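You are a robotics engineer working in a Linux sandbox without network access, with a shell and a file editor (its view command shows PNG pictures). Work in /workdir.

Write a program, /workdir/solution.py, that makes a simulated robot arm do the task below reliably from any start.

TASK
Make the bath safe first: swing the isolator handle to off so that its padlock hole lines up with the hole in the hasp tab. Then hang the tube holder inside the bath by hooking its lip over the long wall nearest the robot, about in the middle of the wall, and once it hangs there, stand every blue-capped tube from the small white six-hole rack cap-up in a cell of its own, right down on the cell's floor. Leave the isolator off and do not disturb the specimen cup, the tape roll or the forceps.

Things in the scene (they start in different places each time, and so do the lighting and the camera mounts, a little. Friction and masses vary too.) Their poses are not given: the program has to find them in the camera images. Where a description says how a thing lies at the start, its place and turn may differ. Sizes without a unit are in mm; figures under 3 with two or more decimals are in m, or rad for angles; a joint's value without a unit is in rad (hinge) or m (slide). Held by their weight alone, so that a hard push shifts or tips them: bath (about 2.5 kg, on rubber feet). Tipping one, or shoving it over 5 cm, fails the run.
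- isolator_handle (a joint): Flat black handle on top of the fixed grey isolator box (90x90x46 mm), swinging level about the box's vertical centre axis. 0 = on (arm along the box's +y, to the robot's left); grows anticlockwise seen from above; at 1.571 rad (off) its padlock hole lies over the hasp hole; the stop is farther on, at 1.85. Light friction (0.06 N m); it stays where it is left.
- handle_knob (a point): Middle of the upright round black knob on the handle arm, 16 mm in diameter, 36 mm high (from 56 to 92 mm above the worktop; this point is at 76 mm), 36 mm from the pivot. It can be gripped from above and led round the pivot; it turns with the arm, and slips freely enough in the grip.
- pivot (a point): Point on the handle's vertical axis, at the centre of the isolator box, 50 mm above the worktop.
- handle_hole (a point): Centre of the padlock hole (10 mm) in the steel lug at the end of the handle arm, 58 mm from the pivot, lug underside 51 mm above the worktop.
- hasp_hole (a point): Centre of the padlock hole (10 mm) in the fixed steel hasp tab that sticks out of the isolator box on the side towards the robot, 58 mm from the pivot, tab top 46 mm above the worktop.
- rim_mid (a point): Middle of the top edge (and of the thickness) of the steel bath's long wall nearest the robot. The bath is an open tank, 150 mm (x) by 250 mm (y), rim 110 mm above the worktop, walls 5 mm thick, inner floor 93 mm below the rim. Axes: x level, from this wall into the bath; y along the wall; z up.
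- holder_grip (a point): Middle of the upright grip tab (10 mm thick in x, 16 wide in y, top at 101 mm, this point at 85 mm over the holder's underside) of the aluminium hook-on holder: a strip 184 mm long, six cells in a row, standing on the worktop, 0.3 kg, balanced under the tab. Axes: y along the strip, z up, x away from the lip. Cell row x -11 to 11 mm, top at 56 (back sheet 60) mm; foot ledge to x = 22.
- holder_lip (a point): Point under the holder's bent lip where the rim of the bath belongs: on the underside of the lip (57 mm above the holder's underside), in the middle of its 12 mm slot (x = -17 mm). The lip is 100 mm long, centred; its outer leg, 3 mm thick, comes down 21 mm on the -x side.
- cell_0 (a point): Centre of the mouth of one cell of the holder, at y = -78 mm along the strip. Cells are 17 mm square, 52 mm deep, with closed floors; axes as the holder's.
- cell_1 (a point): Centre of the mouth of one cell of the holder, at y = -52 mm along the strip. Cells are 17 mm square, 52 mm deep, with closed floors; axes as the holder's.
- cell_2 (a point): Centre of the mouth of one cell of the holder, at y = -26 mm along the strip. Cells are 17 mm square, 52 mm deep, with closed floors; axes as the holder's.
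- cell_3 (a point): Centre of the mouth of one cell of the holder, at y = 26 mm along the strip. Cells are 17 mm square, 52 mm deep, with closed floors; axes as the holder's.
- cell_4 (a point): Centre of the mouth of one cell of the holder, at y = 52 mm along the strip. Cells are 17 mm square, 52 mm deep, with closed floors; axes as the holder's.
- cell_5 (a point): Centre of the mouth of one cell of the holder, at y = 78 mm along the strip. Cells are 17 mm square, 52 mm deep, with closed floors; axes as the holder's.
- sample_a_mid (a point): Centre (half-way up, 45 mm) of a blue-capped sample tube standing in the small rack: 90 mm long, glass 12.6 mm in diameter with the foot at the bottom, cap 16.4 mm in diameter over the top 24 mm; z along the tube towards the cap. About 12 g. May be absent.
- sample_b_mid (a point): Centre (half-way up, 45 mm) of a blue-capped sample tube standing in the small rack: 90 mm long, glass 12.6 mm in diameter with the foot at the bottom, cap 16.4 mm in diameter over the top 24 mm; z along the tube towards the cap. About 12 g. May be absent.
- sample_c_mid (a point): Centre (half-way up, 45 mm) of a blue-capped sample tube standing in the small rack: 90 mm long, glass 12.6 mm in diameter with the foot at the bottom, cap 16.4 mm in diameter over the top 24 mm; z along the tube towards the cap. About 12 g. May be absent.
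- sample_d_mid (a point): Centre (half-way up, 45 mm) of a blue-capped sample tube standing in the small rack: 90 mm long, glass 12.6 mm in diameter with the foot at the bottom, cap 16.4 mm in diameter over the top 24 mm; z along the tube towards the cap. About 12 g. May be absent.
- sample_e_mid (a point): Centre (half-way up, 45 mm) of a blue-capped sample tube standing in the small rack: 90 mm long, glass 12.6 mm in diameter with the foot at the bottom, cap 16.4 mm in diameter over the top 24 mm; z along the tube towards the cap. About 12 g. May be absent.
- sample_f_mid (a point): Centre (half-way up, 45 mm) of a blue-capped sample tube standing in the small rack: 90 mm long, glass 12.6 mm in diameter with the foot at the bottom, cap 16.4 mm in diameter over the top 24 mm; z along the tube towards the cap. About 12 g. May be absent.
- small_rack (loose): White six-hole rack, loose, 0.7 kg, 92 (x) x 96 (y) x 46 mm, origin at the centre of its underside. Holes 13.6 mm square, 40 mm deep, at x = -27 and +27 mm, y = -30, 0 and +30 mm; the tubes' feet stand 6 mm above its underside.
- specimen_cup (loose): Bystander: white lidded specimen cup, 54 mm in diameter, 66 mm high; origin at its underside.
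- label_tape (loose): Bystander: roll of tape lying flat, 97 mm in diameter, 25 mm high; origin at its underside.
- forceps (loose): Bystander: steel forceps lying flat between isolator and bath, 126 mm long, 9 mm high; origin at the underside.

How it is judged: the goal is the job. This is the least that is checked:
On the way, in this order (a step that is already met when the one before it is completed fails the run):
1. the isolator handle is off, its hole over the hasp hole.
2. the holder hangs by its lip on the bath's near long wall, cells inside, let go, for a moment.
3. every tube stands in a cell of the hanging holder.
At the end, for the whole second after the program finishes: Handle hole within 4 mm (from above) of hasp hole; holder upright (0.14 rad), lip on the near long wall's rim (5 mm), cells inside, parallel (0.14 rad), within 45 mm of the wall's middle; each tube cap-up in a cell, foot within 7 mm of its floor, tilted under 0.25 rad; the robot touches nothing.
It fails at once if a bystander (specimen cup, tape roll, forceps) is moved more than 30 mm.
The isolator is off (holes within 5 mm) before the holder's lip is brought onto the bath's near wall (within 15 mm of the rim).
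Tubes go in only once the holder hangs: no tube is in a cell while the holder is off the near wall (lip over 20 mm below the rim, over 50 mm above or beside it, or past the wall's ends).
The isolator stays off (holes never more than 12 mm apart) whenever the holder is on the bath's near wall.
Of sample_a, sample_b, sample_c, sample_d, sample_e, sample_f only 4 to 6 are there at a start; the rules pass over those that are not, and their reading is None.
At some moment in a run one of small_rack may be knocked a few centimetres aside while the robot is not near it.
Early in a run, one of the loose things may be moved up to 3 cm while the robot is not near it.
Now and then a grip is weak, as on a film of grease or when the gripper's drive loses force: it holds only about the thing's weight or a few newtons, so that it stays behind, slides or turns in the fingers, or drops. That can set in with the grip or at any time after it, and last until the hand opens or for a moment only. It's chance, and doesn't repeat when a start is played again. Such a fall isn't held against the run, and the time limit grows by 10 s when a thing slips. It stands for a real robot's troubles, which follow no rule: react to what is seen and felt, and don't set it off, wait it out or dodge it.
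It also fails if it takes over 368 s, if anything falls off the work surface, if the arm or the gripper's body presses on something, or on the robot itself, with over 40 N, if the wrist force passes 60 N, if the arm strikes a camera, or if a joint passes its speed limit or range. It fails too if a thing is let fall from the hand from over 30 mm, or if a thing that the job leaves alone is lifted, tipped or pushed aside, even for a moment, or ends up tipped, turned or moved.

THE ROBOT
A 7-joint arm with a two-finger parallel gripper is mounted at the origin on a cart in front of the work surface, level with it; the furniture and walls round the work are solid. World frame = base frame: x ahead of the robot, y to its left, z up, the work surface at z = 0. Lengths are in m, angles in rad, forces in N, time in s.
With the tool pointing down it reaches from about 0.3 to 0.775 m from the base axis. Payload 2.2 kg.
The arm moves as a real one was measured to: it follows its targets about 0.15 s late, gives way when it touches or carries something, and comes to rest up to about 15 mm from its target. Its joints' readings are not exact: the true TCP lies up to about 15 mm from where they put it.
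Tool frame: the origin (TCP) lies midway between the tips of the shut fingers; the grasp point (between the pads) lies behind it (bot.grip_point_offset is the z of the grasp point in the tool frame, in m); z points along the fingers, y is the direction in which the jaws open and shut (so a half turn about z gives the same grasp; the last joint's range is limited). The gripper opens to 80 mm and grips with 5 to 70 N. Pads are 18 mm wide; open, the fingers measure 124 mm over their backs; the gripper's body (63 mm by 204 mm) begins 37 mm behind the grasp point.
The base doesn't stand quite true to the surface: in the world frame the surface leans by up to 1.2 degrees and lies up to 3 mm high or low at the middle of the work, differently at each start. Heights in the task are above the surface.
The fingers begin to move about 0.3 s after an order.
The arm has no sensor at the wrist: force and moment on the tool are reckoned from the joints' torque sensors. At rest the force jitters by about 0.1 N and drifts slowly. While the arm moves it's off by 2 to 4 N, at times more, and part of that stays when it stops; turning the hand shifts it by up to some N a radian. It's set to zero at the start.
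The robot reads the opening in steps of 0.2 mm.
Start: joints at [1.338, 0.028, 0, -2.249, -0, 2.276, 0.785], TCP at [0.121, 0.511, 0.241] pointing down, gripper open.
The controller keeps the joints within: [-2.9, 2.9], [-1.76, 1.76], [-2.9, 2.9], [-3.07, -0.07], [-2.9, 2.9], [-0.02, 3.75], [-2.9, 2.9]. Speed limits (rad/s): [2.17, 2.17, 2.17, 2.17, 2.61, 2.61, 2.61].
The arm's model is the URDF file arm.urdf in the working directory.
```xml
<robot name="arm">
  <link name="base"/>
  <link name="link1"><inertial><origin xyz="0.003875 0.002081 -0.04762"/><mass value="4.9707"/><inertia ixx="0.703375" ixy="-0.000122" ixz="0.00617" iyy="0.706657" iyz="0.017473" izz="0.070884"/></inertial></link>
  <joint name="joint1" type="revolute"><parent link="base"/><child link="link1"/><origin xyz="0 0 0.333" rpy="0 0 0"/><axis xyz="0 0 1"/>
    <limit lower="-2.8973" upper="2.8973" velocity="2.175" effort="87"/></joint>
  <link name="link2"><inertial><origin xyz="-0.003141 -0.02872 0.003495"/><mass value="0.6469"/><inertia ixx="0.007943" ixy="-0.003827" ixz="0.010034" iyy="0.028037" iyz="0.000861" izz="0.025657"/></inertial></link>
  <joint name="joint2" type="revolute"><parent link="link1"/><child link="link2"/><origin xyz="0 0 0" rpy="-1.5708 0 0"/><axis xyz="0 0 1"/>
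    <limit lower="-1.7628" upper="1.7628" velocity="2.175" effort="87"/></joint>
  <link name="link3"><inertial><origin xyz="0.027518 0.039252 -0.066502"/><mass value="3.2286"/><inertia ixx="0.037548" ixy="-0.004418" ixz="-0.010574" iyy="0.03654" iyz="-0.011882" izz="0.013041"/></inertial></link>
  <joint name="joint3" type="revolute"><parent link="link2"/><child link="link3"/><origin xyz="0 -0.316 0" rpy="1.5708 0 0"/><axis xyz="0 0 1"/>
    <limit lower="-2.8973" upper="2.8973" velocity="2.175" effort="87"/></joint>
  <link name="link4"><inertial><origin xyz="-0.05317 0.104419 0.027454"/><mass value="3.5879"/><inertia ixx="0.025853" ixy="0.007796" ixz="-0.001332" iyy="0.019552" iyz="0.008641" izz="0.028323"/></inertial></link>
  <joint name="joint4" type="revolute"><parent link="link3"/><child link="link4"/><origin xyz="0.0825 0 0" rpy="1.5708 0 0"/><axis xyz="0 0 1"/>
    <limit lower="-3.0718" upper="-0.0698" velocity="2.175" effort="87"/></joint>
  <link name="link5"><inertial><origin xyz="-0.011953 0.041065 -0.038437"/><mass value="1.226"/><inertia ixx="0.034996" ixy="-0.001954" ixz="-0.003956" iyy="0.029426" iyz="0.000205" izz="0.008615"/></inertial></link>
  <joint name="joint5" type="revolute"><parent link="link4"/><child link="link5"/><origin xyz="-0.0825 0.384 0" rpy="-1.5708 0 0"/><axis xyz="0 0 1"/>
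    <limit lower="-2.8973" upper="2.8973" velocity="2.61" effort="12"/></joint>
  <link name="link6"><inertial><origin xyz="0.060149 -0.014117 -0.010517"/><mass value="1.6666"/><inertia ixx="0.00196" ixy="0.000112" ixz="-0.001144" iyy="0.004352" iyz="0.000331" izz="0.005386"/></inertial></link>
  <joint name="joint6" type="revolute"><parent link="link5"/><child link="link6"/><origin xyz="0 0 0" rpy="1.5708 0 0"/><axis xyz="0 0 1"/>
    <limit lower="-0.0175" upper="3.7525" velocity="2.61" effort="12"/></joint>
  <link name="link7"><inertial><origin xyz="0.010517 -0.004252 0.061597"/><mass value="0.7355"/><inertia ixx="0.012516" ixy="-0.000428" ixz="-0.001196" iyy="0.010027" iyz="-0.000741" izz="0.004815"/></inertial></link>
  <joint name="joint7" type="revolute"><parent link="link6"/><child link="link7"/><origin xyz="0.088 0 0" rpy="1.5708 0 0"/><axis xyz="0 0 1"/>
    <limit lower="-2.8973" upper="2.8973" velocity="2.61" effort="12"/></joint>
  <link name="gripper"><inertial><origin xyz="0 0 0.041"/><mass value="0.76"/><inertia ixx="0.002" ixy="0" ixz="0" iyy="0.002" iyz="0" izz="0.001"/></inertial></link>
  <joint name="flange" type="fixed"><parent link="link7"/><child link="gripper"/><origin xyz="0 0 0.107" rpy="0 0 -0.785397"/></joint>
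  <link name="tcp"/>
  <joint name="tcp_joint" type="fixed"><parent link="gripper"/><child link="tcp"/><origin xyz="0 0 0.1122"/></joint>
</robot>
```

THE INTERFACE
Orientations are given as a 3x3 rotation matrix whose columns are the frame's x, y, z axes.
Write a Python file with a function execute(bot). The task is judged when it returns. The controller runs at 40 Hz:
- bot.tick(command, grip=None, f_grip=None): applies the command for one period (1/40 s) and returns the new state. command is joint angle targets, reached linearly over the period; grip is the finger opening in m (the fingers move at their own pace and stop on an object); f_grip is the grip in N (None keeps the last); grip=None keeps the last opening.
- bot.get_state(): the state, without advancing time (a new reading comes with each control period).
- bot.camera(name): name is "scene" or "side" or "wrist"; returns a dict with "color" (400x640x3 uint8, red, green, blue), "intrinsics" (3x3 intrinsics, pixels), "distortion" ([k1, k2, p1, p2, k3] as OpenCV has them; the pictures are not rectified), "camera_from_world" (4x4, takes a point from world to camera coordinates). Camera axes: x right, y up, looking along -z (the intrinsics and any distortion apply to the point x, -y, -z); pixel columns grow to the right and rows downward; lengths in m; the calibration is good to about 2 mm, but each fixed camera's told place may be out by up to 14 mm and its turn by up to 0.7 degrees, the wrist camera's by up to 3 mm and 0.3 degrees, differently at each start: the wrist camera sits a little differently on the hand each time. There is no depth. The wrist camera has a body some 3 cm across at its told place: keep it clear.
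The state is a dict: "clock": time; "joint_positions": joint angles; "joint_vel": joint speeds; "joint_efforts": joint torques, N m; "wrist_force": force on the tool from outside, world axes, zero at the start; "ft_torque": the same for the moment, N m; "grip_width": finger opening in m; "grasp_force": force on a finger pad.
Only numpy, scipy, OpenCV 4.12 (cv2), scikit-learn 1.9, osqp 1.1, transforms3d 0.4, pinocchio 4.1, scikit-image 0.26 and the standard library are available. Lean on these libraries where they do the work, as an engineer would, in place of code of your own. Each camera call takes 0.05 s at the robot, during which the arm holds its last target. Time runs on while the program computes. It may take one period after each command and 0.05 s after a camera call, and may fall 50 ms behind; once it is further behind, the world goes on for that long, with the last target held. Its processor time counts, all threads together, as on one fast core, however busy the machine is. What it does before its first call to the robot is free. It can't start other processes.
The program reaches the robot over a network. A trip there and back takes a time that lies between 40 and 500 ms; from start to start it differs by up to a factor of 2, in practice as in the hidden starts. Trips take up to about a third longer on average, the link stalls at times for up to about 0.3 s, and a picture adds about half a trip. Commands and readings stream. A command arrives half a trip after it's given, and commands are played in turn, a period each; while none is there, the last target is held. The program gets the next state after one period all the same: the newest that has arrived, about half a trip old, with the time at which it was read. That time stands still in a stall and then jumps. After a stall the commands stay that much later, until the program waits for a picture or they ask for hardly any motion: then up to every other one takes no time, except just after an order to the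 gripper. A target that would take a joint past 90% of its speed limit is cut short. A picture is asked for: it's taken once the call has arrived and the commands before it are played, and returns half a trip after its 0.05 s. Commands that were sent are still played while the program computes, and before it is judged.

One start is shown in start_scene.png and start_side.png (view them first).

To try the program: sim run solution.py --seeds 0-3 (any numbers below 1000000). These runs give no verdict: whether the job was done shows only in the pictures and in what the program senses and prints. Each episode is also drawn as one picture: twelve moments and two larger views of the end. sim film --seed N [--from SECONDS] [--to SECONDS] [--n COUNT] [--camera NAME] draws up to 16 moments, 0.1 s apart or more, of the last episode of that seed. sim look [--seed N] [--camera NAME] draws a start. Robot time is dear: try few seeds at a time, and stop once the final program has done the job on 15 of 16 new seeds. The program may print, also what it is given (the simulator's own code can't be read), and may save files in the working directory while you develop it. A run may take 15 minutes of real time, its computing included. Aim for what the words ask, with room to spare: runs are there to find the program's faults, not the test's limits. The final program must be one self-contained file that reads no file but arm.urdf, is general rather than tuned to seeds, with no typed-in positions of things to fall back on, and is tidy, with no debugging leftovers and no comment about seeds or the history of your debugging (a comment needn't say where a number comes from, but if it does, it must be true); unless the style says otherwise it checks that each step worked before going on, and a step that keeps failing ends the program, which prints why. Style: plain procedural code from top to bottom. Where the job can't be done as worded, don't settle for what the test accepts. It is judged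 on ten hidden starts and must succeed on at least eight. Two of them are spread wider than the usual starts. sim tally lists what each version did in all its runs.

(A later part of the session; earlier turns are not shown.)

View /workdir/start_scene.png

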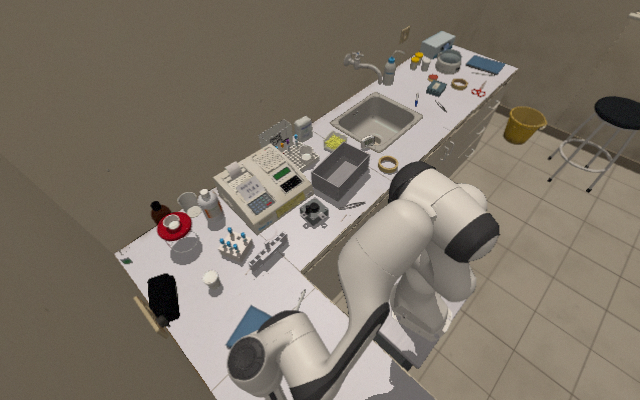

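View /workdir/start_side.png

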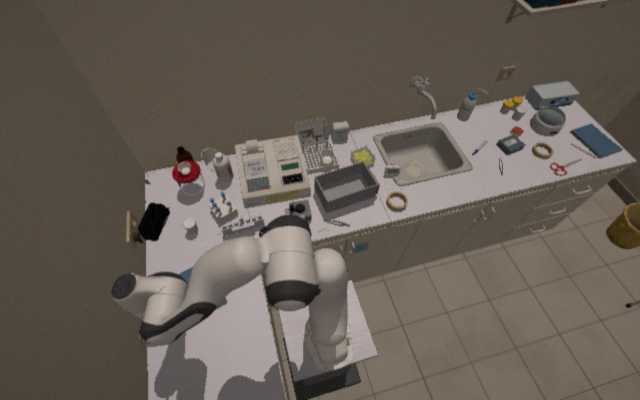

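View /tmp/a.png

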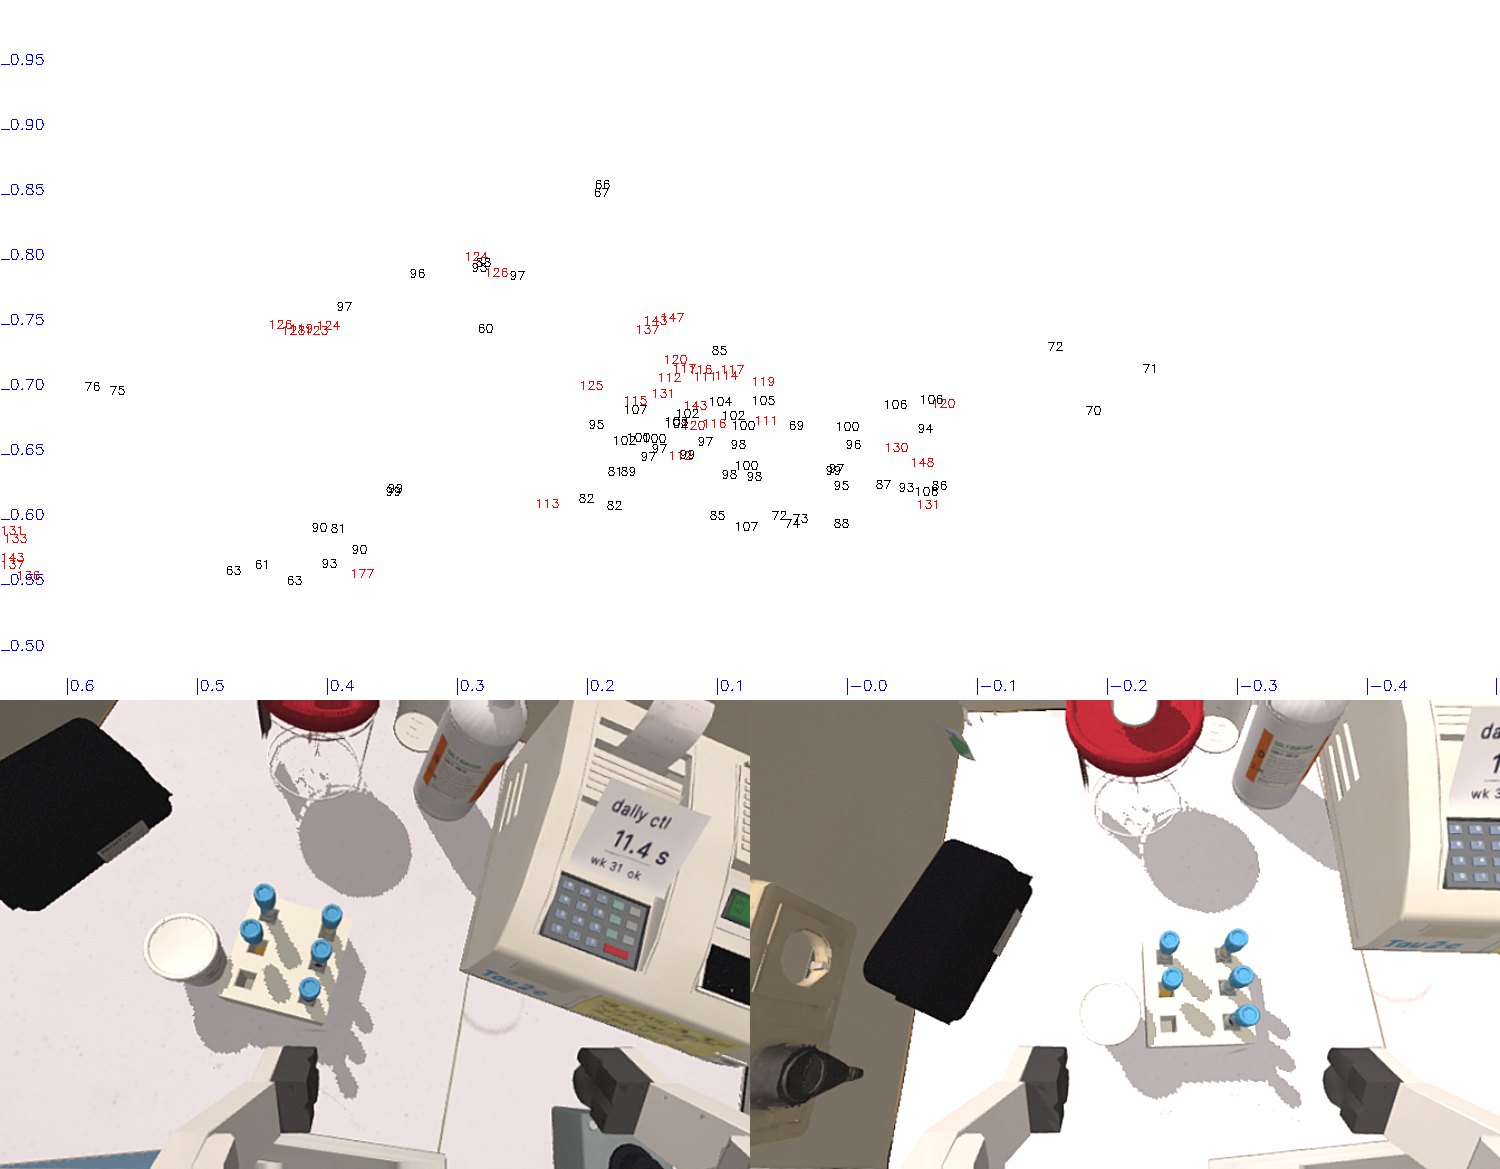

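```bash
cd /workdir; cat > solution.py <<'E'
"""Switch the isolator off, hang the tube holder in the bath and load it with the rack's tubes.

Things are found by fitting the edges of their known shapes to wrist-camera pictures. The same
sightings calibrate the joint readings, the camera mount and the lean of the worktop, so that
all poses are in a frame in which the worktop is z = 0.
"""
from types import SimpleNamespace

import cv2
import numpy as np
import pinocchio as pin
from numpy.linalg import inv, norm
from scipy.optimize import approx_fprime

cv2.setNumThreads(1)
MM = 1e-3
DT = 1 / 40


class Failed(Exception):
    """A step cannot be done; the message says why."""


# ---------------------------------------------------------------- frames

def frame(x=0.0, y=0.0, z=0.0, yaw=0.0):
    T = np.eye(4)
    T[:3, :3], T[:3, 3] = pin.exp3(np.array([0.0, 0.0, yaw])), (x, y, z)
    return T


def hand(position, yaw, tilt=0.0):
    """Tool pointing down, its x axis (the camera's side) at `yaw`, leaning `tilt` about the jaw axis."""
    T = frame(*position, yaw)
    T[:3, :3] = T[:3, :3] @ np.diag([1.0, -1, -1]) @ pin.exp3(np.array([0.0, tilt, 0.0]))
    return T


def apply(T, points):
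    return np.asarray(points) @ T[:3, :3].T + T[:3, 3]


def raised(T, height):
    return frame(z=height) @ T


def nudged(T, step):
    """T moved by (x, y, z, rotation vector) in its own axes."""
    moved = np.eye(4)
    moved[:3, :3], moved[:3, 3] = pin.exp3(step[3:]), step[:3]
    return T @ moved


def apart(A, B):
    """The step for which nudged(A, step) is B."""
    T = inv(A) @ B
    return np.r_[T[:3, 3], pin.log3(T[:3, :3])]


def yaw_of(T):
    return np.arctan2(T[1, 0], T[0, 0])


def levelled(T):
    return frame(*T[:2, 3], 0.0, yaw_of(T))


# ---------------------------------------------------------------- shapes (mm)

def prism(outline, z0, z1, shade=0.0, top=0.5, step=3.0):
    """Convex upright solid. `shade` is its rough log brightness, `top` what its top face adds."""
    a = np.asarray(outline, float)
    b = np.roll(a, -1, axis=0)
    sides = np.c_[b[:, 1] - a[:, 1], a[:, 0] - b[:, 0], np.zeros(len(a))]
    sides /= norm(sides, axis=1, keepdims=True)
    lines = [(np.r_[p, z], np.r_[q, z]) for p, q in zip(a, b) for z in (z0, z1)]
    lines += [(np.r_[p, z0], np.r_[p, z1]) for p in a if z1 - z0 > 1]
    points, along = [], []
    for p, q in lines:
        n = max(1, round(norm(q - p) / step))
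        points += [p + (q - p) * (i + 0.5) / n for i in range(n)]
        along += [(q - p) / norm(q - p)] * n
    return {"normals": np.vstack([sides, [0, 0, 1], [0, 0, -1]]),
            "offsets": np.r_[(sides[:, :2] * a).sum(1), z1, -z0] * MM,
            "shades": shade + np.r_[np.zeros(len(a)), top, 0.0],
            "points": np.array(points) * MM, "along": np.array(along)}


def box(x0, x1, y0, y1, z0, z1, **look):
    return prism([(x0, y0), (x1, y0), (x1, y1), (x0, y1)], z0, z1, **look)


def disc(x, y, radius, z0, z1, corners=20, **look):
    turn = np.linspace(0, 2 * np.pi, corners, endpoint=False)
    return prism(np.c_[x + radius * np.cos(turn), y + radius * np.sin(turn)], z0, z1, **look)


WORKTOP_SHADE = 0.6
BLACK = {"shade": -2.0, "top": 0.0}

ISOLATOR = [prism([(42.3, -44.8), (44.8, -42.3), (44.8, 42.3), (42.3, 44.8), (-42.3, 44.8), (-44.8, 42.3),
                   (-44.8, -42.3), (-42.3, -44.8)], 0, 43.6, shade=-0.15, top=0.25),
            disc(0, 0, 23.8, 43.6, 50, **BLACK), disc(0, 0, 18.3, 50, 62.5, **BLACK),
            box(-69.2, -40.5, -12.1, 12.1, 43, 46, shade=0.35, top=0), disc(-58, 0, 4.9, 46, 46.01, 12, shade=0.4, top=0)]
ISOLATOR += [disc(x, y, 3.8, 47.8, 47.81, 12, shade=0.5, top=0) for x in (-36, 36) for y in (-36, 36)]
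HANDLE = [box(-7.9, 7.9, 0, 50, 50, 57, **BLACK), disc(0, 36, 7.9, 56, 91, **BLACK),
          box(-12.1, 12.1, 46, 70, 51, 56, shade=0.36, top=0), disc(0, 58, 5, 56, 56.01, 12, shade=0.41, top=0)]
BATH = [box(*plan, 9, top, step=5) for *plan, top in (
    (-75, -70.3, -125, 125, 110), (70.3, 75, -125, 125, 110), (-70.3, 70.3, -125, -120.3, 110),
    (-70.3, 70.3, 120.3, 125, 110), (-70.3, 70.3, -120.3, 120.3, 17.5))]
CELLS = (-78, -52, -26, 26, 52, 78)
HOLDER = [box(-10.7, -8.75, -91.6, 91.6, 0, 60), box(8.75, 10.7, -91.6, 91.6, 0, 56),
          box(-8.75, 21.6, -91.6, 91.6, 0, 5), box(-4.6, 4.6, -7.6, 7.6, 56, 100.5),
          box(-25.8, -10.7, -49.8, 49.8, 57, 60), box(-25.8, -23, -49.8, 49.8, 36, 57)]
HOLDER += [box(-8.75, 8.75, a + 8.75, b - 8.75, 0, 56) for a, b in zip((-100.35, *CELLS), (*CELLS, 100.35))]
HOLES = [(x, y) for x in (-27, 27) for y in (-30, 0, 30)]
RACK = [box(a, b, -48, 48, 0, 46) for a, b in ((-46, -34.3), (-19.7, 19.7), (34.3, 46))]
RACK += [box(x - 7.3, x + 7.3, a, b, 0, 46)
         for x in (-27, 27) for a, b in ((-48, -37.3), (-22.7, -7.3), (7.3, 22.7), (37.3, 48))]
RACK += [box(-40, 40, -40, 40, 0, 6, top=0)]
CAP = [disc(0, 0, 8.1, 66, 89.3, 24, shade=2.0, top=0, step=2)]
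FINGER = [box(-11, 11, -1.5, 14, -20, 1.5, **BLACK), box(-14, 14, 6, 28, -60, -17, **BLACK)]

# shape, height of its main level edges
THINGS = {"isolator": (ISOLATOR, 46 * MM), "bath": (BATH, 110 * MM), "holder": (HOLDER, 56 * MM), "rack": (RACK, 46 * MM)}


# ---------------------------------------------------------------- vision

def project(view, points):
    p = apply(inv(view.camera), points) @ view.K.T
    return p[..., :2] / np.maximum(p[..., 2:], 1e-3)


def sample(image, pixels):
    pixels = np.asarray(pixels, np.float32)
    values = cv2.remap(image, pixels.reshape(len(pixels), -1, 2), None, cv2.INTER_LINEAR)
    return values.reshape(pixels.shape[:-1] + image.shape[2:])


def cast(things, eye, targets):
    """Shade and depth (1 = at the target) of the first face on each ray; things are (shape, pose)."""
    shade, depth = np.full(len(targets), WORKTOP_SHADE), np.full(len(targets), np.inf)
    for shape, T in things:
        origin, rays = apply(inv(T), eye), (targets - eye) @ T[:3, :3]
        for solid in shape:
            rate = solid["normals"] @ rays.T + 1e-12
            reach = (solid["offsets"] - solid["normals"] @ origin)[:, None] / rate
            entries = np.where(rate < 0, reach, -np.inf)
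            enter = entries.max(0)
            hit = (enter < np.where(rate > 0, reach, np.inf).min(0)) & (enter > 0) & (enter < depth)
            shade[hit], depth[hit] = solid["shades"][entries[:, hit].argmax(0)], enter[hit]
    return shade, depth


def visible_edges(view, usable, shape, T, others):
    """Edge points that should show: place, direction along and across, and which side is brighter."""
    local = np.vstack([solid["points"] for solid in shape])
    along = np.vstack([solid["along"] for solid in shape])
    keep = sample(usable, project(view, apply(T, local))) > 0.99
    local, along = local[keep], along[keep]
    points, eye = apply(T, local), view.camera[:3, 3]
    across = np.cross(along @ T[:3, :3].T, points - eye)
    size = norm(across, axis=1)
    across /= size[:, None] + 1e-12
    fingers = [(FINGER, view.tool @ frame(yaw=turn) @ frame(y=view.opening / 2)) for turn in (0, np.pi)]
    shade, depth = cast([(shape, T), *others, *fingers], eye, np.vstack([points + 4e-5 * across, points - 4e-5 * across]))
    contrast = np.subtract(*shade.reshape(2, -1))
    keep = (abs(contrast) > 0.01) & (depth.reshape(2, -1).min(0) > 0.99) & (size > 0.25 * norm(points - eye, axis=1))
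    return local[keep], along[keep], (across @ T[:3, :3])[keep], (np.sign(contrast) * (abs(contrast) > 0.3))[keep]


def edge_offsets(view, image, T, edges, reach):
    """For each edge point: its pixel, its normal, and the offset and strength of the picture's edge near it."""
    local, along, across, polarity = edges
    pixels = project(view, apply(T, local))
    tangent = project(view, apply(T, local + 1e-4 * along)) - pixels
    tangent /= norm(tangent, axis=1, keepdims=True)
    normal = tangent @ [[0, 1], [-1, 0]]
    normal *= np.sign(((project(view, apply(T, local + 1e-4 * across)) - pixels) * normal).sum(1))[:, None]
    steps = np.arange(-reach - 1.5, reach + 1.6, 0.5)
    grid = (pixels[:, None, None] + steps[:, None, None] * normal[:, None, None]
            + np.array([-1.5, 0, 1.5])[:, None] * tangent[:, None, None])
    strip = sample(image, grid).reshape(len(pixels), len(steps), 3, -1)
    profile = strip.mean(2)
    slope = profile[:, 3:] - profile[:, :-3]
    rise = np.sqrt((slope ** 2).mean(2)) * (polarity[:, None] * slope.sum(2) >= 0)
    lengthwise = strip[:, :, 2] - strip[:, :, 0]
    skew = np.sqrt(((lengthwise[:, 2:-3] + lengthwise[:, 3:-2]) ** 2).mean(2)) / 2
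    before, here, after = rise[:, :-2], rise[:, 1:-1], rise[:, 2:]
    where = steps[1:-4] + 0.75 + 0.25 * (before - after) / np.minimum(before - 2 * here + after, -1e-6)
    faint = 2.0 + 0.02 * profile.mean(2)[:, 2:-3]
    strength = here ** 2 / (here ** 2 + faint ** 2) * (here >= before) * (here > after) * (skew < 0.7 * here)
    best = np.arange(len(pixels)), (strength * np.exp(-0.5 * (where / (0.6 * reach)) ** 2) * here ** 0.25).argmax(1)
    return pixels, normal, np.where(strength[best] > 0, where[best], 0), strength[best]


def fit(view, shape, guess, spread, others=(), reach=8, blue=False):
    """Pose near `guess` (within about `spread`) that lays the shape's edges on the picture's.

    Returns the pose, the share of its edges that were found, and its information matrix.
    """
    image, usable = (view.blue, view.valid) if blue else (view.image, view.clear)
    T, prior = guess, np.diag(1 / np.square(spread))
    for i, span in enumerate(np.maximum(1.5, np.round(2 * reach * 0.72 ** np.arange(8)) / 2)):
        if i % 3 == 0:
            edges = visible_edges(view, usable, shape, T, others)
        if len(edges[0]) < 12:
            return SimpleNamespace(pose=guess, score=0.0, information=prior)
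        pixels, normal, offset, strength = edge_offsets(view, image, T, edges, span)
        J = np.stack([((project(view, apply(nudged(T, d), edges[0])) - pixels) * normal).sum(1) / 1e-5
                      for d in 1e-5 * np.eye(6)], 1)
        step, strayed = np.zeros(6), apart(guess, T)
        for _ in range(5):
            weight = strength / ((1 + ((offset - J @ step) / (0.4 * span)) ** 2) * max(1, span / 2)) ** 2
            information = (J.T * weight) @ J + prior
            step = np.linalg.solve(information, (J.T * weight) @ offset - prior @ strayed)
        T = nudged(T, step)
    return SimpleNamespace(pose=T, score=np.mean(strength * (abs(offset - J @ step) < 0.8)), information=information)


def outline_from_above(shape, height):
    """Places and directions, as complex numbers, of the level edges near `height` that show from above."""
    points = np.vstack([solid["points"] for solid in shape])
    along = np.vstack([solid["along"] for solid in shape])
    keep = (abs(points[:, 2] - height) < 7 * MM) & (along[:, 2] == 0)
    points, along = points[keep], along[keep]
    across, far = np.cross(along, [0, 0, 4e-5]), 100.0
    shade, depth = cast([(shape, np.eye(4))], np.array([0, 0, far]), np.vstack([points + across, points - across]))
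    shade, below = shade.reshape(2, -1), (depth.reshape(2, -1).clip(0, 2) - 1) * far
    keep = ((np.ptp(below, axis=0) > 5 * MM) | (np.ptp(shade, axis=0) > 0.01)) & (below.min(0) > -MM)
    return points[keep, :2] @ [1, 1j], along[keep, :2] @ [1, 1j]


def search(view, name, centre, radius, yaws, ground=0.0):
    """Likeliest upright poses within `radius` of `centre`, from edge directions in the picture laid flat."""
    shape, height = THINGS[name]
    spots, directions = outline_from_above(shape, height)
    cell = 2 * MM
    half = int(abs(spots).max() / cell) + 3
    n = int(radius / cell) + half
    corner = np.asarray(centre[:2]) - n * cell
    H = view.K @ inv(view.camera)[:3] @ [[cell, 0, corner[0]], [0, cell, corner[1]], [0, 0, ground + height], [0, 0, 1]]
    flat, usable = (cv2.warpPerspective(image, H, (2 * n + 1, 2 * n + 1), flags=cv2.INTER_LINEAR | cv2.WARP_INVERSE_MAP)
                    for image in (np.log(cv2.GaussianBlur(view.image, (0, 0), 0.8) + 8), view.clear))
    slope = (cv2.Sobel(flat, -1, 1, 0) + 1j * cv2.Sobel(flat, -1, 0, 1)) / 8
    field = (slope ** 2).mean(2) / ((abs(slope) ** 2).mean(2) + 0.015 ** 2) * (cv2.erode(usable, None) > 0.99)
    field = cv2.GaussianBlur(np.dstack([field.real, field.imag]).astype(np.float32), (0, 0), 0.8)
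    matches = []
    for yaw in yaws:
        at, wanted = spots * np.exp(1j * yaw) / cell, -(directions * np.exp(1j * yaw)) ** 2
        template = np.zeros((2 * half + 1, 2 * half + 1, 2), np.float32)
        np.add.at(template, (np.rint(at.imag).astype(int) + half, np.rint(at.real).astype(int) + half),
                  np.c_[wanted.real, wanted.imag])
        _, score, _, peak = cv2.minMaxLoc(cv2.matchTemplate(field, template, cv2.TM_CCORR))
        matches.append((score / len(spots), frame(*(corner + (np.array(peak) + half) * cell), ground, yaw)))
    picks = []
    for score, T in sorted(matches, key=lambda match: -match[0]):
        if all(norm(apart(U, T)[:2]) > 8 * MM or abs(apart(U, T)[5]) > 0.2 for _, U in picks):
            picks.append((score, T))
    return picks[:3]


def look(r):
    """An undistorted wrist picture with the poses of the camera and the tool."""
    shot = r.bot.camera("wrist")
    tick(r)
    K = np.array(shot["intrinsics"], float)
    wide = K + [[0, 0, 16], [0, 0, 10], [0, 0, 0]]
    u, v = cv2.initUndistortRectifyMap(K, np.array(shot["distortion"], float), None, wide, (672, 420), cv2.CV_32FC1)
    image = cv2.remap(shot["color"], u, v, cv2.INTER_CUBIC, borderMode=cv2.BORDER_REPLICATE).astype(np.float32)
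    valid = ((u > 3) & (u < 636) & (v > 3) & (v < 396)).astype(np.float32)
    blue = image[..., 2] - image[..., 0]
    caps = (blue > 0.22 * (image[..., 2] + image[..., 0]) + 4).astype(np.uint8)
    view = SimpleNamespace(image=image, blue=blue.clip(0), caps=caps, valid=valid, K=wide, q=r.q,
                           clear=valid * (cv2.dilate(caps, np.ones((7, 7))) == 0), opening=r.state["grip_width"])
    view.tool, view.camera = tool_pose(r.belief, view.q), camera_pose(r, r.belief, view.q)
    return view


# ---------------------------------------------------------------- self-calibration

# The belief: joint offsets, camera mount error, the base's height and lean, x, y, yaw of two things that stay put.
OFFSETS, MOUNT, BASE = slice(0, 7), slice(7, 13), slice(13, 16)
LANDMARKS = {"isolator": slice(16, 19), "bath": slice(19, 22)}
DOUBT = np.r_[1e-4, [0.01] * 6, [2 * MM] * 3, [0.003] * 3, 0.008, 0.015, 0.015, [0.2] * 6]


def tool_pose(belief, q):
    return nudged(np.eye(4), np.r_[0, 0, belief[BASE], 0]) @ fk(q + belief[OFFSETS])


def camera_pose(r, belief, q):
    return nudged(tool_pose(belief, q) @ r.mount, belief[MOUNT])


def calibrate(r, view, name, found):
    """Kalman update from a thing seen standing on the worktop; the view's poses follow it."""
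    seen = inv(view.camera) @ found.pose
    noise = 2 * inv(found.information) + np.diag([0.3 * MM] * 3 + [0.002] * 3) ** 2
    if name in LANDMARKS and name not in r.places:
        r.belief[LANDMARKS[name]] = *found.pose[:2, 3], yaw_of(found.pose)
    if name not in LANDMARKS:
        noise += np.diag([1.0, 1, 0, 0, 0, 1])

    def mismatch(belief):
        x, y, yaw = belief[LANDMARKS[name]] if name in LANDMARKS else (*found.pose[:2, 3], yaw_of(found.pose))
        return apart(frame(x, y, 0, yaw), camera_pose(r, belief, view.q) @ seen)

    error, H = mismatch(r.belief), approx_fprime(r.belief, mismatch, 1e-6)
    spread = H @ r.doubt @ H.T + noise
    if error @ np.linalg.solve(spread, error) < 30:
        gain = r.doubt @ H.T @ inv(spread)
        r.belief, r.doubt = r.belief - gain @ error, r.doubt - gain @ spread @ gain.T
        view.tool, view.camera = tool_pose(r.belief, view.q), camera_pose(r, r.belief, view.q)
    return view.camera @ seen


LOOSELY = np.array([0.03, 0.03, 0.012, 0.025, 0.025, 0.3])
ON_WORKTOP = np.array([0.01, 0.01, 0.7 * MM, 0.003, 0.003, 0.1])


def best_match(view, name, centre, radius, yaws, spread, others=()):
    matches = [(rough, fit(view, THINGS[name][0], T, spread, others)) for rough, T in search(view, name, centre, radius, yaws)]
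    return max(matches, key=lambda match: match[0] * match[1].score)


def locate(r, view, name, others=(), radius=0.05, turn=0.5):
    """Find a standing thing again near its last place. Returns whether it was seen."""
    last = r.places[name]
    _, found = best_match(view, name, last[:2, 3], radius, yaw_of(last) + np.arange(-turn, turn + 0.01, 0.05),
                          LOOSELY / [1, 1, 3, 2, 2, 1], others)
    print("DBG locate", name, found.score, apart(last, found.pose) * 1e3)
    if found.score < 0.42:
        return False
    pose = calibrate(r, view, name, found)
    r.places[name] = fit(view, THINGS[name][0], levelled(pose), ON_WORKTOP, others, reach=4).pose
    return True


# ---------------------------------------------------------------- the arm

ARM = pin.buildModelFromUrdf("arm.urdf")
ARM_DATA = ARM.createData()
TCP, FLANGE = ARM.getFrameId("tcp"), ARM.getFrameId("gripper")
LOW, HIGH = ARM.lowerPositionLimit + 0.06, ARM.upperPositionLimit - 0.06

# The arm follows its targets like a damped spring, per joint and at the flange, against dry friction.
JOINT_SPRING, HAND_SPRING = np.diag([40.0, 30, 50, 25, 35, 25, 10]), np.diag([750.0] * 3 + [15.0] * 3)
JOINT_DAMPER, HAND_DAMPER = np.diag([4.0, 6, 5, 5, 3, 2, 1]), np.diag([37.0] * 3 + [2.0] * 3)
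DRAG = np.array([[-0.85, -2.6, -0.75, 0.1, -0.8, -0.85, -0.37],      # N m to keep a joint turning backwards
                 [0.65, -0.85, 0.75, 1.95, 0.85, 0.87, 0.6]])        # and forwards


def fk(q):
    pin.framesForwardKinematics(ARM, ARM_DATA, q)
    return ARM_DATA.oMf[TCP].homogeneous.copy()


def jacobian(q, where, axes=pin.LOCAL_WORLD_ALIGNED):
    return pin.computeFrameJacobian(ARM, ARM_DATA, q, where, axes).copy()


def tool(r):
    return tool_pose(r.belief, r.q)


def ik(r, goal, q):
    """Joint readings near q that put the tool at `goal`. The third joint stays as it is."""
    q, free = q.copy(), [0, 1, 3, 4, 5, 6]
    for _ in range(40):
        error = apart(tool_pose(r.belief, q), goal)
        if abs(error).max() < 2e-6:
            break
        J = jacobian(q + r.belief[OFFSETS], TCP, pin.LOCAL)[:, free]
        step = np.linalg.solve(J.T @ J + 1e-5 * np.eye(6), J.T @ error)
        q[free] += step * min(1, 0.3 / abs(step).max())
    return q


def spring(q):
    J = jacobian(q, FLANGE)
    return JOINT_SPRING + J.T @ HAND_SPRING @ J


def tick(r, target=None, **grip):
    if target is not None:
        r.target = np.clip(r.target + np.clip(target - r.target, -1.7 * DT, 1.7 * DT), LOW, HIGH)
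    r.state = r.bot.tick(r.target, **grip)
    r.q = np.array(r.state["joint_positions"])


def wait_until_still(r, reading, within, at_least):
    start, recent = r.state["clock"], []
    while r.state["clock"] < start + 3.0:
        before = r.state["clock"]
        tick(r)
        if r.state["clock"] > before:
            recent = recent[-3:] + [r.state[reading]]
        if r.state["clock"] > start + at_least and len(recent) == 4 and np.ptp(recent, axis=0).max() < within:
            return


def grip(r, opening, force=20):
    tick(r, grip=opening, f_grip=force)
    wait_until_still(r, "grip_width", 0.1 * MM, 0.8)
    return r.state["grip_width"]


def holding_torque(r, q, way):
    """Torque that carries the load and just overcomes friction in the direction `way` (-1, 0 or 1 per joint)."""
    return r.drag.mean(0) + way * np.ptp(r.drag, axis=0) / 2 + jacobian(q, TCP)[2] * r.load


def relax(r):
    """Stop pressing: hold the arm where it is."""
    target = r.q + np.linalg.solve(spring(r.q), holding_torque(r, r.q, 0))
    for between in np.linspace(r.target, target, 5)[1:]:
        tick(r, between)


def follow(r, path, limit=25.0, free=True):
    """Play a joint path, with friction, damping and inertia fed forward. False if a force over `limit` stops it."""
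    path = np.vstack([path[:1]] * 2 + [path] + [path[-1:]] * 2)
    speeds = np.gradient(path, DT, axis=0)
    ahead = path[np.minimum(np.arange(len(path)) + 4, len(path) - 1)] - path
    way, unloaded, felt = np.zeros(7), np.array(r.state["wrist_force"]), np.zeros(3)
    for q, speed, accel, coming in zip(path, speeds, np.gradient(speeds, DT, axis=0), ahead):
        way = np.where((np.ptp(path, axis=0) > 1e-4) & (abs(coming) > 2e-5), np.sign(coming), way)
        J = jacobian(q, FLANGE)
        torque = (holding_torque(r, q, way) + (JOINT_DAMPER + J.T @ HAND_DAMPER @ J) @ speed
                  + pin.crba(ARM, ARM_DATA, q) @ accel)
        tick(r, q + np.linalg.solve(spring(q), torque))
        felt += 0.4 * (r.state["wrist_force"] - unloaded - felt)
        if norm(felt) > limit:
            print("DBG stopped", felt, r.state["clock"])
            relax(r)
            wait_until_still(r, "joint_positions", 1.5e-4, 0.3)
            return False
    wait_until_still(r, "joint_positions", 1.5e-4, 0.3)
    if free:
        surplus = spring(r.q) @ (r.target - r.q) - holding_torque(r, r.q, way)
        for j in np.flatnonzero((r.q - path[0]) * way > 5e-4):
            r.drag[int(way[j] > 0), j] += 0.5 * np.clip(surplus[j], -0.6, 0.6)
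    return True


def ease(seconds):
    u = np.linspace(0, 1, int(seconds / DT) + 2)
    return 10 * u ** 3 - 15 * u ** 4 + 6 * u ** 5


def joint_path(r, goals):
    """Joint readings along straight lines from the present pose through `goals`, and the distance run."""
    path, run, start = [r.q], [0.0], tool(r)
    for goal in goals:
        shift, turn = goal[:3, 3] - start[:3, 3], pin.log3(goal[:3, :3] @ start[:3, :3].T)
        steps = int(max(norm(shift) / 0.008, norm(turn) / 0.04)) + 1
        for u in np.arange(1, steps + 1) / steps:
            T = np.eye(4)
            T[:3, :3], T[:3, 3] = pin.exp3(u * turn) @ start[:3, :3], start[:3, 3] + u * shift
            path.append(ik(r, T, path[-1]))
            run.append(run[-1] + norm(shift) / steps)
        start = goal
    return np.array(path), np.array(run)


def move(r, *goals, speed=0.25, **contact):
    """Go through `goals` at a mean `speed`. False if a force stops the arm."""
    path, run = joint_path(r, goals)
    if (path < LOW).any() or (path > HIGH).any() or norm(apart(tool_pose(r.belief, path[-1]), goals[-1])) > MM:
        raise Failed("a pose that the job needs is out of the arm's reach")
    times = np.r_[0, np.cumsum(np.maximum(np.diff(run) / speed, abs(np.diff(path, axis=0)).max(1) / 0.75) + 1e-6)]
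    at = ease(0.35 + times[-1]) * times[-1]
    return follow(r, np.stack([np.interp(at, times, joint) for joint in path.T], 1), **contact)


def go(r, *goals, speed=0.25):
    if not move(r, *goals, speed=speed):
        raise Failed("the arm ran into something")


def travel(r, goal, height):
    """Up to `height`, across, and down to `goal`."""
    start = tool(r)
    for T in (raised(start, max(0, height - start[2, 3])), raised(goal, max(0, height - goal[2, 3])), goal):
        if norm(apart(tool(r), T)) > 3 * MM:
            go(r, T)


def arrive(r, goal, speed=0.1):
    """Go to `goal` and take out what friction has left of the error, with the three big joints."""
    go(r, goal, speed=speed)
    for _ in range(2):
        error = goal[:3, 3] - tool(r)[:3, 3]
        if norm(error) < 0.6 * MM:
            return
        step = np.zeros(7)
        step[[0, 1, 3]] = np.linalg.solve(jacobian(r.q, TCP)[:3, [0, 1, 3]], error)
        follow(r, r.q + np.outer(ease(0.25), step))


def handy_yaw(yaw, position):
    """Of the two yaws that give the same grasp, the one that leaves the last joint nearer mid-range."""
    middle = np.arctan2(position[1], position[0]) + np.pi / 4
    return middle + (yaw - middle + np.pi / 2) % np.pi - np.pi / 2


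# ---------------------------------------------------------------- the job

def survey(r):
    """Sweep the camera along the worktop and find the four things."""
    yaws = {"isolator": np.arange(-0.9, 0.9, 0.06), "bath": np.arange(-0.8, 0.8, 0.05),
            "holder": np.arange(-0.9, 0.9, 0.05), "rack": np.arange(-1.57, 1.57, 0.06)}
    best = {}
    for y in (0.32, 0.02, -0.28):
        go(r, hand((0.44, y, 0.33), 0, 0.35))
        view = look(r)
        for name in THINGS:
            rough, found = best_match(view, name, (0.52, y), 0.18, yaws[name], LOOSELY)
            print("DBG survey", y, name, round(rough, 2), round(found.score, 2), found.pose[:3, 3])
            if rough * found.score > best.get(name, (0.14,))[0]:
                best[name] = rough * found.score, view.q, inv(view.camera) @ found.pose, found, view
    for name in THINGS:
        if name not in best:
            raise Failed(f"the {name} was not found")
        _, q, seen, found, view = best[name]
        view.camera = camera_pose(r, r.belief, q)
        found.pose = view.camera @ seen
        r.places[name] = levelled(calibrate(r, view, name, found))


def read_isolator(r):
    """Look at the isolator from above; returns the handle's angle."""
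    for x, y, turn in ((-10, 0, 1.3), (-40, 0, 0.5), (0, -20, 2.0)):
        place = r.places["isolator"]
        travel(r, hand(apply(place, np.array([x, y, 150]) * MM), yaw_of(place) + turn), 0.15)
        view = look(r)
        if not locate(r, view, "isolator", radius=0.02, turn=0.1):
            continue
        place = r.places["isolator"]
        spread = np.array([0.2 * MM] * 3 + [1e-3, 1e-3, 0.2])
        found = max((fit(view, HANDLE, place @ frame(yaw=angle), spread, [(ISOLATOR, place)])
                     for angle in np.arange(-0.2, 1.95, 0.12)), key=lambda f: f.score)
        print("DBG handle", found.score, yaw_of(inv(place) @ found.pose), r.state["clock"])
        if found.score > 0.4:
            return yaw_of(inv(place) @ found.pose)
    raise Failed("the isolator's handle cannot be made out")


def switch_off(r):
    """Lead the knob round the pivot until the two padlock holes line up."""
    for attempt in range(6):
        angle = read_isolator(r)
        if abs(angle - np.pi / 2) * 58 * MM < 1.5 * MM:
            return
        if attempt == 5:
            raise Failed("the isolator's handle will not go to off")
        arc = [r.places["isolator"] @ frame(yaw=a) @ hand((0, 36 * MM, 75 * MM), np.pi / 2 - 0.4)
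               for a in np.linspace(angle, np.pi / 2, 16)]
        tick(r, grip=34 * MM)
        arrive(r, raised(arc[0], 35 * MM), 0.2)
        go(r, arc[0], speed=0.06)
        relax(r)
        if abs(grip(r, 0, 20) - 16 * MM) < 3 * MM:
            move(r, *arc[1:], speed=0.025, limit=20, free=False)
            print("DBG arc end", apart(tool(r), arc[-1]) * 1e3)
            look(r)
            relax(r)
        grip(r, 34 * MM)
        go(r, raised(tool(r), 0.04), speed=0.1)


IN_HAND = np.array([3 * MM, 3 * MM, 4 * MM, 0.03, 0.03, 0.03])


def pick_holder(r):
    """Lift the holder by its tab; returns its pose in the tool frame."""
    def over(height):
        return r.places["holder"] @ hand((0, 0, height), np.pi / 2)

    tick(r, grip=36 * MM)
    travel(r, over(0.17), 0.17)
    if not locate(r, look(r), "holder"):
        raise Failed("holder lost")
    go(r, over(0.12))
    if not locate(r, look(r), "holder", radius=0.01, turn=0.05):
        raise Failed("holder lost")
    arrive(r, over(0.107))
    go(r, over(0.069), speed=0.06)
    relax(r)
    print("DBG tab", grip(r, 0, 60))
    held = inv(tool(r)) @ r.places["holder"]
    r.load = 3.0
    go(r, raised(tool(r), 0.015), speed=0.05)
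    view = look(r)
    found = fit(view, HOLDER, view.tool @ held, IN_HAND)
    print("DBG held", found.score, apart(view.tool @ held, found.pose) * 1e3)
    return inv(view.tool) @ found.pose


def hang_holder(r):
    held = pick_holder(r)

    def hooked(inward, up):
        return r.places["bath"] @ frame(-72.5 * MM + 17 * MM + inward, 0, 53 * MM + up) @ inv(held)

    goal = hooked(12 * MM, 75 * MM)
    travel(r, goal, goal[2, 3])
    for inward, up in ((3 * MM, 30 * MM), (-0.5 * MM, 26 * MM)):
        view = look(r)
        found = fit(view, HOLDER, view.tool @ held, IN_HAND)
        print("DBG held", found.score, apart(view.tool @ held, found.pose) * 1e3)
        held = inv(view.tool) @ found.pose
        bath = fit(view, BATH, r.places["bath"], ON_WORKTOP, [(HOLDER, found.pose)])
        print("DBG bath", bath.score, apart(r.places["bath"], bath.pose) * 1e3)
        r.places["bath"] = bath.pose
        arrive(r, hooked(inward, up), 0.06)
    move(r, hooked(-0.5 * MM, 10 * MM), hooked(-2 * MM, 3 * MM), hooked(-2 * MM, -3 * MM), speed=0.02, limit=10, free=False)
    print("DBG down", apart(hooked(0, 0), tool(r)) * 1e3)
    look(r)
    r.load = 0.0
    relax(r)
    r.hung = tool(r) @ held
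    grip(r, 36 * MM)
    go(r, raised(tool(r), 0.06), speed=0.1)
    see_hung(r, look(r), [])


HANGING = np.array([3 * MM, 3 * MM, 2 * MM, 0.01, 0.05, 0.02])


def see_hung(r, view, others):
    found = fit(view, HOLDER, r.hung, HANGING, [(BATH, r.places["bath"]), *others])
    print("DBG hung", found.score, apart(r.places["bath"] @ frame(-55.5 * MM, 0, 53 * MM), found.pose) * 1e3)
    r.hung = found.pose


def cap_share(view, tube):
    spots = [(4 * MM * np.cos(a), 4 * MM * np.sin(a), 89 * MM) for a in np.arange(8) * np.pi / 4]
    return sample(view.caps, project(view, apply(tube, spots))).mean()


def pick_tube(r):
    rack = r.places["rack"]
    yaw = handy_yaw(yaw_of(rack) + np.pi / 2, rack[:2, 3])
    tick(r, grip=32 * MM)
    travel(r, hand((*rack[:2, 3], 0.19), yaw) @ frame(x=-0.03), 0.19)
    view = look(r)
    if not locate(r, view, "rack"):
        raise Failed("rack lost")
    rack = r.places["rack"]
    yaw = handy_yaw(yaw_of(rack) + np.pi / 2, rack[:2, 3])
    slots = [rack @ frame(x * MM, y * MM, 6 * MM) for x, y in HOLES]
    print("DBG shares", [cap_share(view, T) for T in slots])
    tubes = sorted((T for T in slots if cap_share(view, T) > 0.8), key=lambda T: -apply(inv(view.tool), T[:3, 3])[0])
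    if not tubes:
        return None
    tube = tubes[0]
    go(r, hand(apply(tube, (0, 0, 0.105)), yaw))
    view = look(r)
    found = fit(view, CAP, tube, np.array([2 * MM, 2 * MM, 0.5 * MM, 1e-3, 1e-3, 1e-3]), [(CAP, T) for T in tubes[1:]], blue=True)
    print("DBG cap", found.score, apart(tube, found.pose) * 1e3)
    tube = found.pose
    arrive(r, hand(apply(tube, (0, 0, 0.097)), yaw))
    go(r, hand(apply(tube, (0, 0, 0.072)), yaw), speed=0.05)
    relax(r)
    print("DBG grip", grip(r, 0, 25))
    held = inv(tool(r)) @ tube
    print("DBG in hand", held[:3, 3] * 1e3)
    go(r, raised(tool(r), 0.05), speed=0.06)
    look(r)
    return held


def insert_tube(r, held, cell):
    def at(height):
        return r.hung @ hand((0, cell * MM, 4 * MM + height + held[2, 3]), np.pi / 2)

    travel(r, at(0.065), 0.245)
    see_hung(r, look(r), [])
    arrive(r, at(0.058))
    look(r)
    entered = move(r, at(0.040), speed=0.02, limit=7, free=False)
    look(r)
    if entered:
        move(r, at(-0.002), speed=0.04, limit=7, free=False)
    print("DBG inserted", entered, apart(at(0), tool(r)) * 1e3, r.state["clock"])
    look(r)
    relax(r)
    grip(r, 30 * MM)
    go(r, raised(tool(r), 0.05), speed=0.1)
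    see_hung(r, look(r), [])


def load_tubes(r):
    for cell in CELLS:
        held = pick_tube(r)
        if held is None:
            return
        insert_tube(r, held, cell)


def execute(bot):
    np.set_printoptions(precision=2, suppress=True, linewidth=170)  # DBG
    told = inv(bot.camera("wrist")["camera_from_world"]) @ np.diag([1.0, -1, -1, 1])
    state = bot.get_state()
    q = np.array(state["joint_positions"])
    r = SimpleNamespace(bot=bot, state=state, q=q, target=q.copy(), drag=DRAG.copy(), load=0.0, places={},
                        mount=inv(fk(q)) @ told, belief=np.zeros(len(DOUBT)), doubt=np.diag(DOUBT ** 2))
    print("DBG mount", r.mount[:3, 3] * 1e3)
    try:
        survey(r)
        switch_off(r)
        print("DBG belief", r.belief[:16] * 1e3, np.sqrt(np.diag(r.doubt))[:16] * 1e3)
        hang_holder(r)
        load_tubes(r)
        print("DBG belief", r.belief[:16] * 1e3, np.sqrt(np.diag(r.doubt))[:16] * 1e3)
    except Failed as why:
        print("Stopped:", why)
E
cat > dev/rec.py <<'E'

import pickle as _pickle, traceback as _tb, sys as _sys
_inner=execute;_look=look;_fit=fit;_FITS=[];_PICS=[]
def look(r):
    v=_look(r);v.n=len(_PICS)-1;_PICS[-1].update(belief=r.belief.copy(),mount=r.mount,q=v.q,opening=v.opening,places=dict(r.places),hung=getattr(r,'hung',None));return v
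def fit(view,shape,guess,spread,others=(),**k):
    f=_fit(view,shape,guess,spread,others,**k);nm=lambda s:[n for n,x in globals().items() if x is s][0]
    _FITS.append(dict(n=view.n,shape=nm(shape),guess=guess,spread=spread,others=[(nm(s),T) for s,T in others],k=k,pose=f.pose,score=f.score,camera=view.camera,tool=view.tool));return f
class _Rec:
    def __init__(s,bot): s.b=bot;s.log=[];s.grip_point_offset=bot.grip_point_offset
    def get_state(s): return s.b.get_state()
    def tick(s,c,**k):
        st=s.b.tick(c,**k);s.log.append((np.array(c),st,k));return st
    def camera(s,n):
        c=s.b.camera(n);d=dict(c);d['n']=n;d['tag']='';d['s']=s.b.get_state();d['i']=len(s.log)
        f=_sys._getframe(2);st=[]
        while f and len(st)<5: st.append(f.f_code.co_name);f=f.f_back
        d['stack']=st;_PICS.append(d);return c
def execute(bot):
    r=_Rec(bot)
    try:_inner(r)
    except Exception: print(_tb.format_exc())
    finally:
        _pickle.dump((r.log,_PICS),open('data/run_@SEED@.pkl','wb'));_pickle.dump(_FITS,open('data/fits_@SEED@.pkl','wb'))
E
cat > dev/run.sh <<'E'
#!/bin/bash
# usage: run.sh seed...   (records pictures and logs)
cd /workdir
for s in "$@"; do
  (cat ${SRC:-solution.py}; sed "s/@SEED@/$s/g" dev/rec.py) > dev/r_$s.py
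  sim run dev/r_$s.py --seeds $s > data/out_$s.txt 2>&1; rm dev/r_$s.py; cat data/out_$s.txt
done
E
chmod +x dev/run.sh; time dev/run.sh 0
```

```text
seed 0: ran (179.23 s, 4.61 s of it while the program computed)
  peaks (forces smoothed over 0.04 s; joint_speed as a share of its limit): {'wrist_N': 11.66, 'joint_speed': 0.46}
  printed:
    DBG mount [ 72.57 -21.72 -91.78]
    DBG survey 0.32 isolator 0.17 0.23 [ 0.34  0.43 -0.  ]
    DBG survey 0.32 bath 0.24 0.25 [ 0.55  0.13 -0.01]
    DBG survey 0.32 holder 0.5 0.69 [0.5  0.19 0.01]
    DBG survey 0.32 rack 0.34 0.77 [0.58 0.37 0.02]
    DBG survey 0.02 isolator 0.52 0.86 [0.47 0.01 0.01]
    DBG survey 0.02 bath 0.34 0.36 [ 0.68  0.04 -0.  ]
    DBG survey 0.02 holder 0.58 0.74 [0.49 0.18 0.01]
    DBG survey 0.02 rack 0.32 0.36 [ 0.67 -0.04 -0.  ]
    DBG survey -0.28 isolator 0.19 0.2 [ 0.62 -0.39  0.01]
    DBG survey -0.28 bath 0.75 0.95 [ 0.58 -0.28  0.01]
    DBG survey -0.28 holder 0.32 0.27 [ 0.68 -0.25  0.  ]
    DBG survey -0.28 rack 0.29 0.31 [ 0.39 -0.4  -0.  ]
    DBG locate isolator 0.81499594 [  0.18  -0.23   0.17  -7.47   1.81 -15.14]
    DBG handle 0.6316011 0.18951874031242447 14.05
    DBG arc end [-0.37 -0.6   0.25 -0.66 -5.03 -1.51]
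    DBG locate isolator 0.7442736 [ 0.17 -0.23 -0.2  -2.6  -2.07  0.99]
    DBG handle 0.70381516 1.5694664327525447 26.9167
    DBG belief [-0.    3.41  1.36 -8.53 13.88  0.61  1.94 -0.21 -1.48 -0.04  2.81 -0.89 -0.16 -2.9  -9.71  0.71] [0.1  6.87 7.93 5.12 4.32 6.18 8.69 1.03 0.95 1.9  2.29 2.48 2.96 2.75 1.65 5.49]
    DBG locate holder 0.6895033 [ 5.99  1.37  0.56  0.42 -1.42  1.87]
    DBG locate holder 0.6253627 [ 0.12 -0.24  0.24  0.12  1.43  1.77]
    DBG tab 0.009635
    DBG held 0.685488 [  0.43  -0.63   0.47 -10.36   8.44   0.73]
    DBG held 0.55795556 [-0.15  0.97  0.08 13.76 -1.95 -1.4 ]
    DBG bath 0.40263876 [ 0.52  2.58 -0.14 -0.03 -0.56  0.45]
    DBG held 0.59360117 [-0.43  0.16 -0.03  3.25  5.8  -0.97]
    DBG bath 0.3628199 [ 0.53  0.14 -0.39  0.2  -0.6  -1.96]
    DBG down [-0.37  0.65 -1.57 -6.68 -0.63  0.05]
    DBG hung 0.5818471 [  3.78  -0.12   1.26   1.67 -50.59   3.11]
    DBG locate rack 0.69583017 [-13.82 -38.49   1.23   1.41   1.35   3.99]
    DBG shares [np.float64(1.0), np.float64(1.0), np.float64(1.0), np.float64(1.0), np.float64(1.0), np.float64(0.0)]
    DBG cap 0.4834108 [ 0.48  0.72 -0.03 -0.02  0.01 -0.  ]
    DBG grip 0.015745
    DBG in hand [ 0.03 -0.03 71.99]
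    DBG hung 0.5891728 [  4.48  -0.82   0.06   1.46 -75.47   0.96]
    DBG inserted True [-0.31 -0.12 -1.07 -0.71 -0.58  0.41] 71.7583
    DBG hung 0.2340801 [  5.42  -0.71  -0.74   0.64 -93.26   5.12]
    DBG locate rack 0.7489891 [-0.52  0.04 -0.21 -3.12  0.43 -0.95]
    DBG shares [np.float64(1.0), np.float64(1.0), np.float64(0.0), np.float64(1.0), np.float64(1.0), np.float64(0.0)]
    DBG cap 0.48346454 [ 0.59  0.36 -0.01 -0.01  0.02 -0.  ]
    DBG grip 0.015745
    DBG in hand [ 0.1   0.02 72.17]
    DBG hung 0.19171393 [   6.87   -0.59   -1.38    1.09 -115.47   -1.05]
    DBG stopped [-1.85  0.15  6.8 ] 95.3
    DBG inserted False [ -0.88   1.46 -57.89  -7.13  -2.19   0.08] 95.9833
    DBG hung 0.40798673 [  7.21  -0.69  -1.72   0.8  -68.64   2.78]
    DBG locate rack 0.7810095 [-0.03 -0.    0.11 -2.94  0.08 -1.12]
    DBG shares [np.float64(1.0), np.float64(0.0), np.float64(0.0), np.float64(1.0), np.float64(1.0), np.float64(0.0)]
    DBG cap 0.42206052 [ 0.67 -0.45  0.03  0.01  0.01 -0.  ]
    DBG grip 0.015745
    DBG in hand [-0.11 -0.02 71.98]
    DBG hung 0.2169959 [  8.86  -0.76  -1.24  -1.44 -85.45  39.21]
    DBG inserted True [-0.31  0.51 -2.08 -0.57 -0.76  0.89] 122.1667
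    DBG hung 0.24829814 [  9.12  -0.97  -1.15  -3.14 -91.14  39.74]
    DBG locate rack 0.7825795 [ 0.06 -0.26 -0.11 -5.04  0.07 -0.35]
    DBG shares [np.float64(1.0), np.float64(0.0), np.float64(0.0), np.float64(1.0), np.float64(0.0), np.float64(0.0)]
    DBG cap 0.41901064 [ 0.47 -0.25 -0.01  0.    0.02 -0.  ]
    DBG grip 0.015745
    DBG in hand [-0.02  0.25 72.25]
    DBG hung 0.46253088 [  10.27   -0.22   -1.3     1.53 -103.58    4.38]
    DBG stopped [-2.86  1.02  6.31] 147.7583
    DBG inserted True [-0.3   1.64 -2.46 -4.21 -1.16  0.19] 148.1833
    DBG hung 0.3457569 [  7.46  -0.4   -0.68   0.23 -94.14   6.6 ]
    DBG locate rack 0.7672693 [-0.02 -0.18  0.08 -4.15  0.17 -0.12]
    DBG shares [np.float64(1.0), np.float64(0.0), np.float64(0.0), np.float64(0.0), np.float64(0.0), np.float64(0.0)]
    DBG cap 0.39284682 [ 0.19  0.34 -0.03 -0.01  0.01  0.  ]
    DBG grip 0.015745
    DBG in hand [-0.13  0.11 72.24]
    DBG hung 0.41435617 [ 10.07   0.16  -0.45   1.38 -92.52   2.23]
    DBG stopped [-1.05  0.3   7.44] 170.6333
    DBG inserted False [ -0.32   3.34 -54.44 -14.67  -1.84   0.28] 171.55
    DBG hung 0.5593867 [ 6.61 -0.47 -1.38 -1.29 41.42  1.61]
    DBG locate rack 0.7135211 [-0.02 -0.23 -0.06 -4.14  1.38  0.34]
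    DBG shares [np.float64(0.0), np.float64(0.0), np.float64(0.0), np.float64(0.0), np.float64(0.0), np.float64(0.0)]
    DBG belief [ -0.    10.     2.78  -7.83  14.72   5.89   3.85   0.16  -1.01  -0.15   3.4   -0.64   0.07  -0.86 -10.9    0.75] [0.1  4.49 6.   4.82 3.23 4.43 8.52 0.9  0.82 1.9  2.08 2.29 2.93 2.22 1.19 4.48]
seed 0 drawn, picture: /workdir/pics/film_5_0.png
1 run

real	5m5.206s
user	0m0.050s
sys	0m0.033s
```

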